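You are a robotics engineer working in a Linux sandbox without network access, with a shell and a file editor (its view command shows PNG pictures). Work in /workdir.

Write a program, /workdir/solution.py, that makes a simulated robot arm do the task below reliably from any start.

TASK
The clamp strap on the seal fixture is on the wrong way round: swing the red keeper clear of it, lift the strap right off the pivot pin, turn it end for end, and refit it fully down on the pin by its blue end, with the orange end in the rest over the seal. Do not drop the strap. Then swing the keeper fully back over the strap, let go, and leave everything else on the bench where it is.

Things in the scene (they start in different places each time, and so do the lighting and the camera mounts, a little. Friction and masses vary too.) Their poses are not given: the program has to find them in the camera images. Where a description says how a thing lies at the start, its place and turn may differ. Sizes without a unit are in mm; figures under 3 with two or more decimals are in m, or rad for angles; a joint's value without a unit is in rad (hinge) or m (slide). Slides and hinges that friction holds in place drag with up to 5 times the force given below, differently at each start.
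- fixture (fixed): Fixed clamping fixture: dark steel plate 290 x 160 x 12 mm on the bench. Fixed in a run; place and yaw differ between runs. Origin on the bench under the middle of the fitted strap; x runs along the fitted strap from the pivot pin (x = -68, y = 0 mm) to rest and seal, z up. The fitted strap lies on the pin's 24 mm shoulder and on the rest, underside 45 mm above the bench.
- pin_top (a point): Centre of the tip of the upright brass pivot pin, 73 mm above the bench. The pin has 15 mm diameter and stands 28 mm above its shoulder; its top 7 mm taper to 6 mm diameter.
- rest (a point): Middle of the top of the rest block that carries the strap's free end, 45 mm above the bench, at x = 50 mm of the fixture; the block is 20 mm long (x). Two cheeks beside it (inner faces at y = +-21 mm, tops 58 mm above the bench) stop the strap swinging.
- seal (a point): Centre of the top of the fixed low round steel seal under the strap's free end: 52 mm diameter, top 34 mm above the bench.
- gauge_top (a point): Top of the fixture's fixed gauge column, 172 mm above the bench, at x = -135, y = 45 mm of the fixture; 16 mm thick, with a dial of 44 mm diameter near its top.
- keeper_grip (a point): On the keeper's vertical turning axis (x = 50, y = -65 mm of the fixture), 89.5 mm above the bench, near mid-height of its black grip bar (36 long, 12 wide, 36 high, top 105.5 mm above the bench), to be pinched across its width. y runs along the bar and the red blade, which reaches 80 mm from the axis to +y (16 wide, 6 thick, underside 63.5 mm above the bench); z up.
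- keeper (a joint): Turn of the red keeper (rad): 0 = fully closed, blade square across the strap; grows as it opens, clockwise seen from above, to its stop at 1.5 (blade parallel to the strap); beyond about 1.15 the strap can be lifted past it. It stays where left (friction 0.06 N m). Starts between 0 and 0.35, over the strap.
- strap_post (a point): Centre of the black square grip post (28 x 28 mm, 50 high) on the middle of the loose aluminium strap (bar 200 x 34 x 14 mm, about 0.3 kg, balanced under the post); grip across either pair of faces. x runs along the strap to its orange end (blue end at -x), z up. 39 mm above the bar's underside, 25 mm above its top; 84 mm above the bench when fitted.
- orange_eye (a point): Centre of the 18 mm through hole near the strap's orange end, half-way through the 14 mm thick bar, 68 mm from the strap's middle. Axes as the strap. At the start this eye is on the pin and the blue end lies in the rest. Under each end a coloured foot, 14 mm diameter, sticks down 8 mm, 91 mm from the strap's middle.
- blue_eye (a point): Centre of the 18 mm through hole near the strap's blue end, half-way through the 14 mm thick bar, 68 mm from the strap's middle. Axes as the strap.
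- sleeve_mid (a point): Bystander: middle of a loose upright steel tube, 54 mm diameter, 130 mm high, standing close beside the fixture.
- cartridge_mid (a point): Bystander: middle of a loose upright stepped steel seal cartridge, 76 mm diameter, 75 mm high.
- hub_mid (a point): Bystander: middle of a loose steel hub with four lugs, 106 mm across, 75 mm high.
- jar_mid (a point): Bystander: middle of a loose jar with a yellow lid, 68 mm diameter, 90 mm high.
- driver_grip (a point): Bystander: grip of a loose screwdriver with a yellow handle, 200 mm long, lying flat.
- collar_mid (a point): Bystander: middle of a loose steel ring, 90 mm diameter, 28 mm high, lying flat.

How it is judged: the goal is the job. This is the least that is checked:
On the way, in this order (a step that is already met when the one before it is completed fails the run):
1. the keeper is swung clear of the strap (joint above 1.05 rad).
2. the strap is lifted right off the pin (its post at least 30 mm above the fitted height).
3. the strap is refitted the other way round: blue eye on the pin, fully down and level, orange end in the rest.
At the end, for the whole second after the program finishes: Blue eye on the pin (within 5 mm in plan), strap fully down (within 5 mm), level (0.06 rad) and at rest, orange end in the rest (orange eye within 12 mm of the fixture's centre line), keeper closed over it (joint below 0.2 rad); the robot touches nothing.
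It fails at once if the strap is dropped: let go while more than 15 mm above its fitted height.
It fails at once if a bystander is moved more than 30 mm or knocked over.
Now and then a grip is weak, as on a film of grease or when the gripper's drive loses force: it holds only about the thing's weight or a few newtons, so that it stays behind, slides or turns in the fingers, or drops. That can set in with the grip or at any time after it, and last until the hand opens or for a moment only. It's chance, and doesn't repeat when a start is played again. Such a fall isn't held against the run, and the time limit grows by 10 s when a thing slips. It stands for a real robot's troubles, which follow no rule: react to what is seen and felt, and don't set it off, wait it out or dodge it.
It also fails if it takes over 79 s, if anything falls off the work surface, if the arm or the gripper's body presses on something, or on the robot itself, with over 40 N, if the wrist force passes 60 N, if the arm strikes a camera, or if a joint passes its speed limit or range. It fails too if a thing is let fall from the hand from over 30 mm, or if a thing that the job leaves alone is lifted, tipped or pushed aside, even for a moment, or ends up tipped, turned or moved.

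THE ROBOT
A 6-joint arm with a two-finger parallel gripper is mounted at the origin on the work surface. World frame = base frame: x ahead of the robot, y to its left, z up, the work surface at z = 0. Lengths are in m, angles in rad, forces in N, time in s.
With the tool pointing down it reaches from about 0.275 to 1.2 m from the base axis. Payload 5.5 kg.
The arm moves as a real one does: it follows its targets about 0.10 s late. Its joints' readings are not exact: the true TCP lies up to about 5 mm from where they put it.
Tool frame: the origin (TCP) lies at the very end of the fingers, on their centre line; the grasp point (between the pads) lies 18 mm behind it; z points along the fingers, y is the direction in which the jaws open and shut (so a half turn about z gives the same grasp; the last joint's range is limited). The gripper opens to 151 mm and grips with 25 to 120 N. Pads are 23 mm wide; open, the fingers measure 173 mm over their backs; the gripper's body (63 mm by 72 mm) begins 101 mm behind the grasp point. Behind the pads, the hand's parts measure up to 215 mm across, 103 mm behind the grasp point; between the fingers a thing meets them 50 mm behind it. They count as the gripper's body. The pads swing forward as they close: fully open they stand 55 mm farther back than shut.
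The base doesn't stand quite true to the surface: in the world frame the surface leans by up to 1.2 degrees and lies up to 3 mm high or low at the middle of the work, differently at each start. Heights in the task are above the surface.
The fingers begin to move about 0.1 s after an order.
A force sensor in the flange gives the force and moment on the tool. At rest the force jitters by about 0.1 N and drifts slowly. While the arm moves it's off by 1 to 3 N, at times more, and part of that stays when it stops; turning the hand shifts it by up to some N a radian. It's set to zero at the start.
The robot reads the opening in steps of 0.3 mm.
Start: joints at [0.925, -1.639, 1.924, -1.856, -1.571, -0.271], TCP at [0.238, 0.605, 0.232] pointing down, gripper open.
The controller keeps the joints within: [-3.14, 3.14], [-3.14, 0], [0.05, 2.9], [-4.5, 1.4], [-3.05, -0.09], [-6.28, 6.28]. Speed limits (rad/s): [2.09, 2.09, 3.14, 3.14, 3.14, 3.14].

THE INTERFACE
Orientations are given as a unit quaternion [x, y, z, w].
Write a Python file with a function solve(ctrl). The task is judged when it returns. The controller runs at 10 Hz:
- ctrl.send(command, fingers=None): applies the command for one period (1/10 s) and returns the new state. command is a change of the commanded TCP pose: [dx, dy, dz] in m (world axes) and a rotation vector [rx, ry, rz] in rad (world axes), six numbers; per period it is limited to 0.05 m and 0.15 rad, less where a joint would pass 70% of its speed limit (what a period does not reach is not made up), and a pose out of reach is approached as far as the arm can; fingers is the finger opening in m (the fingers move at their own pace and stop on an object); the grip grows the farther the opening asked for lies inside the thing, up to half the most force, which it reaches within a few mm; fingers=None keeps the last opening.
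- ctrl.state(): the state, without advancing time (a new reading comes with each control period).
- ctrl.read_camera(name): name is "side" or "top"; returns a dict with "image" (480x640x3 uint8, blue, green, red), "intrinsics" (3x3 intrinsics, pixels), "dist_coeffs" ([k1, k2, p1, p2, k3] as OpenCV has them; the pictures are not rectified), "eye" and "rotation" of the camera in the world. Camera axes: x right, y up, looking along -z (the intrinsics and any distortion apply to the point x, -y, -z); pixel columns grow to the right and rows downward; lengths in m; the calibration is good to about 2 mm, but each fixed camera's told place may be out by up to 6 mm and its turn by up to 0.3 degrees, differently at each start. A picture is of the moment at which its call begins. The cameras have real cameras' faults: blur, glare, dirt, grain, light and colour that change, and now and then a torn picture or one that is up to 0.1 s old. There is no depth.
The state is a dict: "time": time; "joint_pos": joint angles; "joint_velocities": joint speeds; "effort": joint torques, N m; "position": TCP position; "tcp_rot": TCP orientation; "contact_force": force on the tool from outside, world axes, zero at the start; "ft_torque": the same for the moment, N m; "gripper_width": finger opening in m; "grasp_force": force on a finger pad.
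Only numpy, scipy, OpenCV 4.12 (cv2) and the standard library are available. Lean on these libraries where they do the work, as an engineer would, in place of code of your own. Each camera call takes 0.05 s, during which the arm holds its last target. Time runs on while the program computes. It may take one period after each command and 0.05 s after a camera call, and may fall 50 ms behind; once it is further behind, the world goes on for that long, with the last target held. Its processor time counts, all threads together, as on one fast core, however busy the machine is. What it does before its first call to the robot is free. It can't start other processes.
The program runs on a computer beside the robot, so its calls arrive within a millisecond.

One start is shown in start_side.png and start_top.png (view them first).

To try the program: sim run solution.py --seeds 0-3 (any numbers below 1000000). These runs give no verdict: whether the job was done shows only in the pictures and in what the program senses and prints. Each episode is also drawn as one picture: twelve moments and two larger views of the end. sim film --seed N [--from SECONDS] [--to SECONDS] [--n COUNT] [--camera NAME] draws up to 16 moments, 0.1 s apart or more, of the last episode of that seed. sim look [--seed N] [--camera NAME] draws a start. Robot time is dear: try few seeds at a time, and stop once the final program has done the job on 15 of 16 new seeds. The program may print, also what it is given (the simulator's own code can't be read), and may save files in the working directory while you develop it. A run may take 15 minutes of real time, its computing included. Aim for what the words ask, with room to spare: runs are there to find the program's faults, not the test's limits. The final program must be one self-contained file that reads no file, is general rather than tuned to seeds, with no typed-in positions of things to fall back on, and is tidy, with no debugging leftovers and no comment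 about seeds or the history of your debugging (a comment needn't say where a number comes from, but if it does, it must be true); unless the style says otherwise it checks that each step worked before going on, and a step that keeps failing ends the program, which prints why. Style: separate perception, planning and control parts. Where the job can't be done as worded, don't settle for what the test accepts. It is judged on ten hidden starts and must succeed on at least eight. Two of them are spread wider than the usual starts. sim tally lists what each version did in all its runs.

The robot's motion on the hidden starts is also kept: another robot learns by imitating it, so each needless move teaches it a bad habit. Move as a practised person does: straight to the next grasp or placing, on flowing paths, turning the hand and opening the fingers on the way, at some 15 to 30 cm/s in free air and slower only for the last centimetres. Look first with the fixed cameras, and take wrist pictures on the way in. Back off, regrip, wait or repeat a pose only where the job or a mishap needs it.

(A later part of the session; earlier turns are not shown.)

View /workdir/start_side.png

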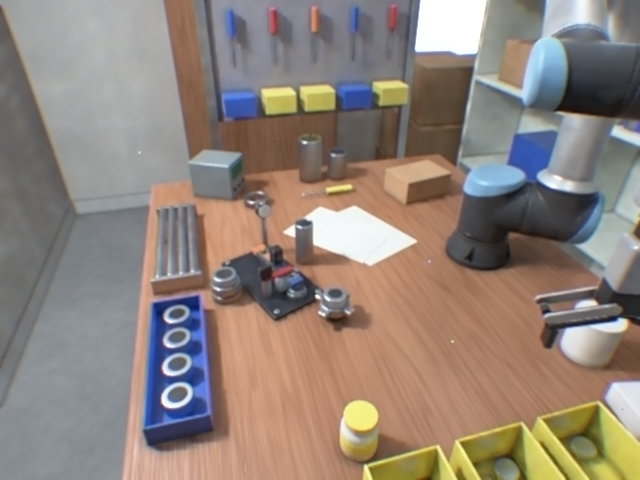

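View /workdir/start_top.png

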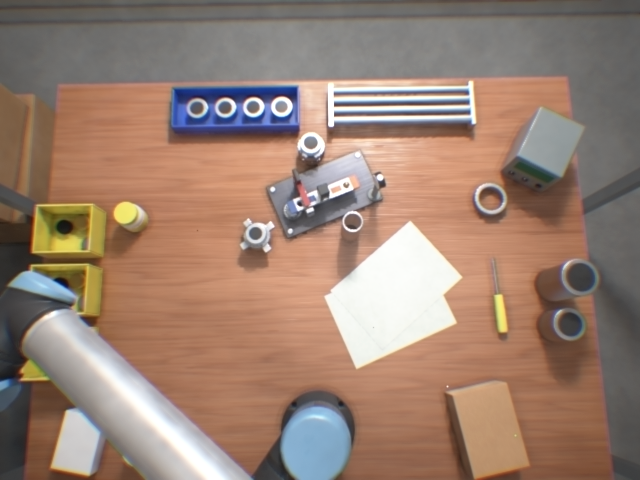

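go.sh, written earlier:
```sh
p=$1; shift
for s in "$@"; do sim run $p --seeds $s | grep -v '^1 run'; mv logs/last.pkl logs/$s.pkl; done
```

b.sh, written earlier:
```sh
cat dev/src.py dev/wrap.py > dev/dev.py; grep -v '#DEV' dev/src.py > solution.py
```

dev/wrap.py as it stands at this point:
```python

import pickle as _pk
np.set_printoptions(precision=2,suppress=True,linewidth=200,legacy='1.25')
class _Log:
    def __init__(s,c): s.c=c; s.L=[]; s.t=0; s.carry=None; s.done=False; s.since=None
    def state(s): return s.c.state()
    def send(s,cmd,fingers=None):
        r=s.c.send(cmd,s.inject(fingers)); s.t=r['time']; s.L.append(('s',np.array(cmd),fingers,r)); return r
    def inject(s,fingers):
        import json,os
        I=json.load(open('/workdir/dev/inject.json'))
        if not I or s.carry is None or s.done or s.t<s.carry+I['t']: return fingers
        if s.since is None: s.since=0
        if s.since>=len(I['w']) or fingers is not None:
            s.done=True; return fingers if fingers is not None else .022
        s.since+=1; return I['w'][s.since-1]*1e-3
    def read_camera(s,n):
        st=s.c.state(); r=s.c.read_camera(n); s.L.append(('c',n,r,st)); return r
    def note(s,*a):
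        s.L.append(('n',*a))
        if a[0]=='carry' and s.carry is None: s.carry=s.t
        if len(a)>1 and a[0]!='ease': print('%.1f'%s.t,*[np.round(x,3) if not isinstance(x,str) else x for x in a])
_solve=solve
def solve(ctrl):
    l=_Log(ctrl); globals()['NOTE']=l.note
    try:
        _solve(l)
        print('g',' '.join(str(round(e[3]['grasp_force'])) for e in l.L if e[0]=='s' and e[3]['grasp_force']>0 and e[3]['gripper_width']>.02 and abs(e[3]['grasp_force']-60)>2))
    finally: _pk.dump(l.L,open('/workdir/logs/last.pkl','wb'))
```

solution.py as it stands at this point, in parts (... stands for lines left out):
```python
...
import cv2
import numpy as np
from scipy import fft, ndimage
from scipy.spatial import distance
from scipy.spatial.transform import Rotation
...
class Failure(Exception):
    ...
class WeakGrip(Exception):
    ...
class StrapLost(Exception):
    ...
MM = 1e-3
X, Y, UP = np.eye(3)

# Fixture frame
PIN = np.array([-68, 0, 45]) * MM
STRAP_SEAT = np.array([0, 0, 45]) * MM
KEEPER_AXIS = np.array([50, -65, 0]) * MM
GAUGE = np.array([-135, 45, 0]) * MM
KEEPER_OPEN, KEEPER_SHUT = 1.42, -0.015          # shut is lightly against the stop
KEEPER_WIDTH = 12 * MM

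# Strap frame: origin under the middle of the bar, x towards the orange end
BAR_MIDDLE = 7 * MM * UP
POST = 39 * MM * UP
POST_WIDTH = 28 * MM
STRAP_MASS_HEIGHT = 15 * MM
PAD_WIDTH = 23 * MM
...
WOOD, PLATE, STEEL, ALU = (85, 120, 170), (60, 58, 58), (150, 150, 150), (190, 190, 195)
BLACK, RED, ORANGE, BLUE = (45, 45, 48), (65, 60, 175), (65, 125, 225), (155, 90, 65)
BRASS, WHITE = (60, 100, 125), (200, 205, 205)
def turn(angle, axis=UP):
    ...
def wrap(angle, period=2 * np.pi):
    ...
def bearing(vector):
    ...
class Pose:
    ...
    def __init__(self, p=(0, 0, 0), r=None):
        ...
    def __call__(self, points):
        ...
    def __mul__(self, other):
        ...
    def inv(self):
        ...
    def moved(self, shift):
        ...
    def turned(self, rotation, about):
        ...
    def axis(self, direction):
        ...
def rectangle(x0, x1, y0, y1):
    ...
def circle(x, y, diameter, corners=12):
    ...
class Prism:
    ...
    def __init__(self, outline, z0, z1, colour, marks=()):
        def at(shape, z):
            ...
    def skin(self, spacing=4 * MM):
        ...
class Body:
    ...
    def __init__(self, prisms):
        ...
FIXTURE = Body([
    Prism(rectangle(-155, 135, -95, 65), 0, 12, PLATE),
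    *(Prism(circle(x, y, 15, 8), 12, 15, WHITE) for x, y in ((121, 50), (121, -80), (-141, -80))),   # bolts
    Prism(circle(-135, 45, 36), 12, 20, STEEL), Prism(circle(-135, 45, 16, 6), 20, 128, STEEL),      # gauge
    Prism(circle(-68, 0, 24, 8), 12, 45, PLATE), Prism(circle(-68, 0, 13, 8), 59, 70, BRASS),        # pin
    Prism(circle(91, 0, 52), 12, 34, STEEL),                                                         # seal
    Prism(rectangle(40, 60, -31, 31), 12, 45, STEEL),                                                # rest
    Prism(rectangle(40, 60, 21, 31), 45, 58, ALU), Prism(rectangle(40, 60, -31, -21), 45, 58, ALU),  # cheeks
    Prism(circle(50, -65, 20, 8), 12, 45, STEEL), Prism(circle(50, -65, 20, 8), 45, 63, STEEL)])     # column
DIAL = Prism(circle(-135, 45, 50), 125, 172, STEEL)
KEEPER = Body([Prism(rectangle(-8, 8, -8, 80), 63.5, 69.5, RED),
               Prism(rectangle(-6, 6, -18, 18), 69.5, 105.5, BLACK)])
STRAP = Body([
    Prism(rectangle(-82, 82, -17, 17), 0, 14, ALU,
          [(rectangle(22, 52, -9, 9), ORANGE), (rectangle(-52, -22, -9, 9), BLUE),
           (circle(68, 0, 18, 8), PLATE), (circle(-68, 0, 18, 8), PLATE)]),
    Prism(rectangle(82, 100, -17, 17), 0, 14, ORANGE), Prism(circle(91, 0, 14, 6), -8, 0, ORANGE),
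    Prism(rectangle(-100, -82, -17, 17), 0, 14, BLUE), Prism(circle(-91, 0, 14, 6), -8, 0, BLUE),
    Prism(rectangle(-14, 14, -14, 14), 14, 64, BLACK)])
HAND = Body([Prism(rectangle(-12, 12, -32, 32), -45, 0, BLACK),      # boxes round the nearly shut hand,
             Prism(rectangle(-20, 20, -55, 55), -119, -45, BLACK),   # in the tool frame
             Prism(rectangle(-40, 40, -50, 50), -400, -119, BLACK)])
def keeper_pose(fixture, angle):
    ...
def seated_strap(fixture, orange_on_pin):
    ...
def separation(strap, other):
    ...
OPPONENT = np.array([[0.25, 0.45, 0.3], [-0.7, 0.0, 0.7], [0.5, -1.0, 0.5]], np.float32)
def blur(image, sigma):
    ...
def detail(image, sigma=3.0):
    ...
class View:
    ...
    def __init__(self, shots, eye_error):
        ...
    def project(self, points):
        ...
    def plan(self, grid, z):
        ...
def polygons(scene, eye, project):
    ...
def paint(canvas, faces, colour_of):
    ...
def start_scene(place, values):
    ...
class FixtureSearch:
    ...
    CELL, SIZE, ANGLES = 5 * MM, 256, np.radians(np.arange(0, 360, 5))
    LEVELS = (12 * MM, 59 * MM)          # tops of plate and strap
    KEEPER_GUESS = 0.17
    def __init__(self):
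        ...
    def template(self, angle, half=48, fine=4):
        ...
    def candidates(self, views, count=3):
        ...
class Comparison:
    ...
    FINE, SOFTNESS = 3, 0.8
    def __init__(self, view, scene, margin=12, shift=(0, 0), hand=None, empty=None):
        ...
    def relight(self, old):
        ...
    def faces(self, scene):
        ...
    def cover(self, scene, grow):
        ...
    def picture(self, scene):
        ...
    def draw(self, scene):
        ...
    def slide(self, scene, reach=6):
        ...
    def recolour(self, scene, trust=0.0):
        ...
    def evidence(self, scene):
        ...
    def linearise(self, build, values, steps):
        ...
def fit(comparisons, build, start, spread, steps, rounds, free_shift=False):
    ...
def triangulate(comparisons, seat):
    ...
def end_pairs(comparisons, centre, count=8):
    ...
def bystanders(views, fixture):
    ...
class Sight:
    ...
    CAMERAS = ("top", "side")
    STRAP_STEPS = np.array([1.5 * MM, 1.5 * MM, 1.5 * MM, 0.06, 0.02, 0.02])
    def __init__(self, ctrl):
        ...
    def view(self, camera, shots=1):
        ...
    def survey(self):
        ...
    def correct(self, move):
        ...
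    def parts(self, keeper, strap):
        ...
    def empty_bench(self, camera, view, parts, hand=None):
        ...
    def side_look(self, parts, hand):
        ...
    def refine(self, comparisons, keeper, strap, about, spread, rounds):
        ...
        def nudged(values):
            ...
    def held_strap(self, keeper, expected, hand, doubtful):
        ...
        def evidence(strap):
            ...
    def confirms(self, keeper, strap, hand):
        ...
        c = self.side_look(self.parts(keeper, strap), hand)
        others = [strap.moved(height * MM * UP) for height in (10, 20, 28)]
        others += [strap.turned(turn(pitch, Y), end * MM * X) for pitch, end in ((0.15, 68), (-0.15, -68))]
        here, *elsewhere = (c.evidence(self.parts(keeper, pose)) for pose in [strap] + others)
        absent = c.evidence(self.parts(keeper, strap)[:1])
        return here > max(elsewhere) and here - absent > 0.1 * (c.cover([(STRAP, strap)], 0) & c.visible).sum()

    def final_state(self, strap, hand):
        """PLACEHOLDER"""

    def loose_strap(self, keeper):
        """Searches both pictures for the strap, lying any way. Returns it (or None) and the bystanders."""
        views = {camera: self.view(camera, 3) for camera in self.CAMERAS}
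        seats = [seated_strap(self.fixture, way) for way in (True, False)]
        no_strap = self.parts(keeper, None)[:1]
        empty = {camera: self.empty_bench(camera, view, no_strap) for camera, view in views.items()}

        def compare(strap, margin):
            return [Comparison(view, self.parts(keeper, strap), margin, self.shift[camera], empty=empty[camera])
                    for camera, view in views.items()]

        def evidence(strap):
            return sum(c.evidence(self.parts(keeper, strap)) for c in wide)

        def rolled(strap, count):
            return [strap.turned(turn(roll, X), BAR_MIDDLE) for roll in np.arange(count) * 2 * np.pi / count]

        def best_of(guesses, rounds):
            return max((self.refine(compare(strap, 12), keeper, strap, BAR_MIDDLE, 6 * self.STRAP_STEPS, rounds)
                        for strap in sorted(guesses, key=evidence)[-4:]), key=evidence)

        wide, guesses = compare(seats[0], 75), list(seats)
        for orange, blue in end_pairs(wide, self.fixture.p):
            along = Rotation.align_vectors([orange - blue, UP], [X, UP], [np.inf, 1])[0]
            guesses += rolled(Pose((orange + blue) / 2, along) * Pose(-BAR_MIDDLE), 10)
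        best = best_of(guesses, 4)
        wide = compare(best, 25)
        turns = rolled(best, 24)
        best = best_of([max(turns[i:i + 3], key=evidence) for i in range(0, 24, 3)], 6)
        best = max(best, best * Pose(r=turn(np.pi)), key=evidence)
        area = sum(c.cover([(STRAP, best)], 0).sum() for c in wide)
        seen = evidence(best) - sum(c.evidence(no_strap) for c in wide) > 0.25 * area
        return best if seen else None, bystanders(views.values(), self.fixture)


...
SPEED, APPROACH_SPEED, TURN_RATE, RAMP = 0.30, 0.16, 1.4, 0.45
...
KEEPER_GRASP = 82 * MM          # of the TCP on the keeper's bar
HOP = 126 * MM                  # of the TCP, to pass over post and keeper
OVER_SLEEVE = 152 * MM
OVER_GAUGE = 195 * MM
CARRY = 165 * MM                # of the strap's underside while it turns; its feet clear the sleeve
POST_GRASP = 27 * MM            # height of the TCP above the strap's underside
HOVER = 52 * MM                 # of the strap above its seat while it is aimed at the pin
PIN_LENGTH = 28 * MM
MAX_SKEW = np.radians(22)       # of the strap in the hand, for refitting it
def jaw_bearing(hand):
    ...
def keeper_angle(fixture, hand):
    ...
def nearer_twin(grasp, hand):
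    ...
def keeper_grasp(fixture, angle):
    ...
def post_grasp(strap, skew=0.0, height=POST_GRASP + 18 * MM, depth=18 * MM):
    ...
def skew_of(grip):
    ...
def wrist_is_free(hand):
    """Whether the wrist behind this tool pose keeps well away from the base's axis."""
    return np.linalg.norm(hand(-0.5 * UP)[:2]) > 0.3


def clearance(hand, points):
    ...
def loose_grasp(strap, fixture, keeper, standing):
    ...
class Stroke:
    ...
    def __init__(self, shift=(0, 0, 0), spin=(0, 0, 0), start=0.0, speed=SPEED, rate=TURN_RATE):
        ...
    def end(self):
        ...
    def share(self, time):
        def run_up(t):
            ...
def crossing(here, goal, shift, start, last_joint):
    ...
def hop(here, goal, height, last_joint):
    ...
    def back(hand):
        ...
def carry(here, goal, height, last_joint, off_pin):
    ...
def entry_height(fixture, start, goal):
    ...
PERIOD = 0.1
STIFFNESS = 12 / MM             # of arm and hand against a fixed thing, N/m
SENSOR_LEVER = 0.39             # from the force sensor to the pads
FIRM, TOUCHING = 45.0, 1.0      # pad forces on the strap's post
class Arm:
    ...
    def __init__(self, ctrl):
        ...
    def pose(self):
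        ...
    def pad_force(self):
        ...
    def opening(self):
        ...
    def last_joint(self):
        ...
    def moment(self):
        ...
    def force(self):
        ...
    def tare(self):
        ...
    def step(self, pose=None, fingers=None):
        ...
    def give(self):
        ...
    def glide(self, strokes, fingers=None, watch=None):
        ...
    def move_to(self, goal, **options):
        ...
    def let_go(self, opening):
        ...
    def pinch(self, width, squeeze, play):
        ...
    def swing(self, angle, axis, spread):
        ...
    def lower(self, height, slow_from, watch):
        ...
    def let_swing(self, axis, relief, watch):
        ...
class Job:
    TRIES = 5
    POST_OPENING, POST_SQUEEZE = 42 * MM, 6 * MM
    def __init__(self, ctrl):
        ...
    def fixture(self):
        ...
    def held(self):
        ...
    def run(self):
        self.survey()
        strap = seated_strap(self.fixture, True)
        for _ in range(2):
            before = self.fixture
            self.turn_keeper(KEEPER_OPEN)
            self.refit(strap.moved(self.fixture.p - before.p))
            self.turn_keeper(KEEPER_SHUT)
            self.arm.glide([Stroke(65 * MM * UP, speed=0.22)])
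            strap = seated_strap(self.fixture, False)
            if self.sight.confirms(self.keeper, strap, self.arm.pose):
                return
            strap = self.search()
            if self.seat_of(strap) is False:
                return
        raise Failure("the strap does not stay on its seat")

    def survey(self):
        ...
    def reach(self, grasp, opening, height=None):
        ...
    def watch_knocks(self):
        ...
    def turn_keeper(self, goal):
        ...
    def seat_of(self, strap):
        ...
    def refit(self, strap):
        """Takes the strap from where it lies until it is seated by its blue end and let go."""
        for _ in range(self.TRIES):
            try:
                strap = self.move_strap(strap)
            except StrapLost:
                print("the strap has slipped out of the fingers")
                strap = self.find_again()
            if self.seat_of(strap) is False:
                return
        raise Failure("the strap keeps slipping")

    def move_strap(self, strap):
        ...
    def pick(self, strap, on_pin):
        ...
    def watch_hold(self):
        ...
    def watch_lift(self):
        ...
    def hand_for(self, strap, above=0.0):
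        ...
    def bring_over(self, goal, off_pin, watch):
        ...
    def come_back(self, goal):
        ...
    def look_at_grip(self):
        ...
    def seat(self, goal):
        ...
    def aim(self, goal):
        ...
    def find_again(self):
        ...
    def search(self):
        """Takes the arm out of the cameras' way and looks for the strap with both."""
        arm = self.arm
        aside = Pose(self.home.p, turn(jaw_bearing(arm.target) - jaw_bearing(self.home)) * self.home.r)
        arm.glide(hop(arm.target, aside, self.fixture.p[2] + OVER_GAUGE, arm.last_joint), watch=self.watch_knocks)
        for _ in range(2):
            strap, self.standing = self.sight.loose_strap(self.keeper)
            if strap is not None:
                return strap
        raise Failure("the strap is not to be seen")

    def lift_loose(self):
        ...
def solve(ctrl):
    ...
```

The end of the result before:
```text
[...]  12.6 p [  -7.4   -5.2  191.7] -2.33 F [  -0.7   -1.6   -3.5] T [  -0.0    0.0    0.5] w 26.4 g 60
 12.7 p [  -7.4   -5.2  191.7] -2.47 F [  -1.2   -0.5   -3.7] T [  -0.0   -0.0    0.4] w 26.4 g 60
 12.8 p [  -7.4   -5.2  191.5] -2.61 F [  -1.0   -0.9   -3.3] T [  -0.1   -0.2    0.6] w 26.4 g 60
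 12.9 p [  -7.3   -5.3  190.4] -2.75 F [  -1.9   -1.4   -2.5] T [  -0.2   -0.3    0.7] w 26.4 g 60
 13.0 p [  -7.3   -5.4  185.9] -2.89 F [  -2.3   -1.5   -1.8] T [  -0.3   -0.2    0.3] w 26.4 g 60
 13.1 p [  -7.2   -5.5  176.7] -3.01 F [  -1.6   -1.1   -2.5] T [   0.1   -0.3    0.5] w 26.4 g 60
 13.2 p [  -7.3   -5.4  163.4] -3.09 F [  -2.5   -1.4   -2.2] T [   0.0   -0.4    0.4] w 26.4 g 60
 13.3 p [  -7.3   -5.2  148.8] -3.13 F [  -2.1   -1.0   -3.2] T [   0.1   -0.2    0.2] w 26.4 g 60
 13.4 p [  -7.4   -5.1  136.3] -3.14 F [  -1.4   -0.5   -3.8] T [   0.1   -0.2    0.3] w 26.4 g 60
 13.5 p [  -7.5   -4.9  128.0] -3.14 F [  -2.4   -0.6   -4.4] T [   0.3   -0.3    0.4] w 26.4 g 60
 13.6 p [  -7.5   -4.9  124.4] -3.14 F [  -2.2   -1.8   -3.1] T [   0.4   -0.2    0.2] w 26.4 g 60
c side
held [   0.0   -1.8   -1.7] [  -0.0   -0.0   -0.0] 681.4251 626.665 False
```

```bash
cd /workdir; python3 - <<'E'
s=open('dev/src.py').read()
def rep(a,b):
    global s
    assert a in s,a
    s=s.replace(a,b)
rep('''    def final_state(self, strap, hand):
        """PLACEHOLDER"""

''','')
rep("hand(-0.5 * UP)[:2]) > 0.3","hand(-0.4 * UP)[:2]) > 0.3")
rep('''        """Searches both pictures for the strap, lying any way. Returns it (or None) and the bystanders."""''',
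'''        """Searches both pictures for the strap, lying any way.

        Returns its pose (or None), and the keeper's angle and the bystanders as they are now.
        """''')
rep('''        self.dbg = wide, self.parts(keeper, best) #DEV
        return best if seen else None, bystanders(views.values(), self.fixture)''','''        self.dbg = wide, self.parts(keeper, best) #DEV
        wide = compare(seats[0], 40)
        angle = max(np.arange(0, 1.51, 0.05), key=lambda a: sum(c.evidence(self.parts(a, best)) for c in wide))
        NOTE('keeper seen', angle) #DEV
        return (best if seen else None, angle if abs(angle - keeper) > 0.1 else keeper,
                bystanders(views.values(), self.fixture))''')
rep("strap, self.standing = self.sight","strap, self.keeper, self.standing = self.sight")
rep('''            if self.seat_of(strap) is False:
                return
        raise Failure("the strap keeps''','''            if self.seat_of(strap) is False:
                return
            if self.keeper < KEEPER_CLEAR:
                self.turn_keeper(KEEPER_OPEN)
        raise Failure("the strap keeps''')
rep("KEEPER_WIDTH = 12","KEEPER_CLEAR = 1.25\nKEEPER_WIDTH = 12")
open('dev/src.py','w').write(s)
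E
sed -i 's/np.round(x,3) if not isinstance(x,str) else x/np.round(np.array(x,float),3) if not isinstance(x,str) else x/; s/precision=2/precision=3/' dev/wrap.py
bash dev/b.sh; bash dev/go.sh dev/dev.py 21 14 8 11 30 31
```

```text
seed 21: ran (22.6 s, 0.4 s of it while the program computed)
  peaks (forces smoothed over 0.04 s; joint_speed as a share of its limit): {'wrist_N': 26.99, 'joint_speed': 0.46}
  printed:
    0.0 fix [ 0.613 -0.011  0.001] 0.871 0.362
    6.9 axis [-0.517 -9.06   0.   ] 1.413
    9.2 pinch post [ 0.  0. 27.] 0.0
    13.6 held [ 0.    -1.958 -1.835] [-0.045  0.     0.   ] 676.564 618.812 0.0
    15.8 down 1.0 1.417
    20.4 axis [ 0.273 -0.169  0.   ] -0.013
    21.2 confirm 481.814 [ 212.296 -103.163 -292.924  221.429    5.076] 68.215 1040.0
    done: the strap is on the pin by its blue end and the keeper is closed
    g 1 0 27 62
seed 21 drawn, picture: /workdir/pics/film_33_21.png
seed 14: ran (28.34 s, 0.44 s of it while the program computed)
  peaks (forces smoothed over 0.04 s; joint_speed as a share of its limit): {'wrist_N': 14.47, 'joint_speed': 0.5}
  printed:
    0.0 fix [ 0.508 -0.12  -0.   ] 2.188 0.195
    6.8 axis [-1.147 -4.572  0.   ] 1.417
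    9.1 pinch post [ 0.  0. 27.] -0.0
    13.5 held [0.    7.398 2.471] [0.199 0.    0.   ] 421.835 319.474 0.0
    14.9 down 1.0 32.138
    14.9 confirm -87.776 [-108.638   25.193  125.555  -43.732  -32.421] 57.016 826.0
    the strap has not gone down on the pin: aiming again
    15.4 held [  0.001 -13.251   6.739] [-0.413 -0.     0.   ] 418.779 278.993 1.0
    17.6 down 1.0 31.204
    17.6 confirm -99.013 [-194.918  -40.035  177.646 -105.282  -35.441] 66.906 792.0
    the strap has not gone down on the pin: aiming again
    18.1 held [-0.001 11.379 -2.095] [ 0.27  0.   -0.  ] 364.271 304.094 1.0
    21.4 down 1.0 3.792
    26.2 axis [ 0.055 -0.35   0.   ] -0.013
    27.0 confirm 346.703 [  91.751  -70.062 -125.019  190.576  -28.6  ] 127.944 772.0
    done: the strap is on the pin by its blue end and the keeper is closed
    g 27
seed 14 drawn, picture: /workdir/pics/film_34_14.png
seed 8: ran (21.72 s, 0.42 s of it while the program computed)
  peaks (forces smoothed over 0.04 s; joint_speed as a share of its limit): {'wrist_N': 20.55, 'joint_speed': 0.49}
  printed:
    0.0 fix [0.418 0.262 0.002] 2.059 0.05
    5.9 axis [2.561 3.503 0.   ] 1.416
    8.2 pinch post [ 0.  0. 27.] -0.0
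    12.6 held [-0.002  7.461 -3.613] [0.214 0.    0.   ] 867.343 697.326 0.0
    14.9 down 1.0 0.41
    19.6 axis [-0.076  0.217  0.   ] -0.013
    20.4 confirm 665.872 [629.121  77.591 -45.694 326.261 372.339] 152.796 1123.0
    done: the strap is on the pin by its blue end and the keeper is closed
    g 0 27
seed 8 drawn, picture: /workdir/pics/film_35_8.png
seed 11: ran (22.97 s, 0.38 s of it while the program computed)
  peaks (forces smoothed over 0.04 s; joint_speed as a share of its limit): {'wrist_N': 15.23, 'joint_speed': 0.45}
  printed:
    0.0 fix [ 0.599 -0.069 -0.001] 0.771 0.367
    7.2 axis [ 1.443 -0.379  0.   ] 1.414
    9.5 pinch post [ 0.  0. 27.] -0.0
    13.9 held [ 0.    -1.858 -0.044] [-0.04  0.   -0.  ] 480.233 454.173 0.0
    16.1 down 1.0 0.827
    20.8 axis [ 0.088 -0.131  0.   ] -0.013
    21.6 confirm 356.987 [ 223.673 -239.599 -384.658   47.124    6.932] 106.135 1004.0
    done: the strap is on the pin by its blue end and the keeper is closed
    g 27 62 62
seed 11 drawn, picture: /workdir/pics/film_36_11.png
seed 30: ran (22.8 s, 0.4 s of it while the program computed)
  peaks (forces smoothed over 0.04 s; joint_speed as a share of its limit): {'wrist_N': 21.76, 'joint_speed': 0.5}
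  printed:
    0.0 fix [ 0.467 -0.106 -0.   ] 1.732 0.143
    7.0 axis [1.093 1.688 0.   ] 1.414
    9.3 pinch post [ 0.  0. 27.] -0.0
    13.7 held [ 0.    -0.265  1.299] [-0.005  0.     0.   ] 579.598 577.324 0.0
    15.8 down 1.0 1.648
    20.6 axis [-0.051 -0.314  0.   ] -0.013
    21.4 confirm 531.455 [329.316  64.092 -66.417 323.239 119.231] 212.145 646.0
    done: the strap is on the pin by its blue end and the keeper is closed
    g 0 28
seed 30 drawn, picture: /workdir/pics/film_37_30.png
seed 31: ran (23.12 s, 0.22 s of it while the program computed)
  peaks (forces smoothed over 0.04 s; joint_speed as a share of its limit): {'wrist_N': 16.69, 'joint_speed': 0.48}
  printed:
    0.0 fix [ 0.572 -0.249  0.002] 1.522 0.359
    7.2 axis [-3.511 -1.729  0.   ] 1.413
    9.5 pinch post [ 0.  0. 27.] 0.0
    13.9 held [-0.     3.154  0.087] [0.076 0.    0.   ] 405.374 353.389 0.0
    16.2 down 1.0 0.273
    21.0 axis [-0.104 -0.271  0.   ] -0.013
    21.8 confirm 392.272 [285.423 132.697  69.109 310.019 117.027] 109.033 514.0
    done: the strap is on the pin by its blue end and the keeper is closed
    g 27
seed 31 drawn, picture: /workdir/pics/film_38_31.png
```

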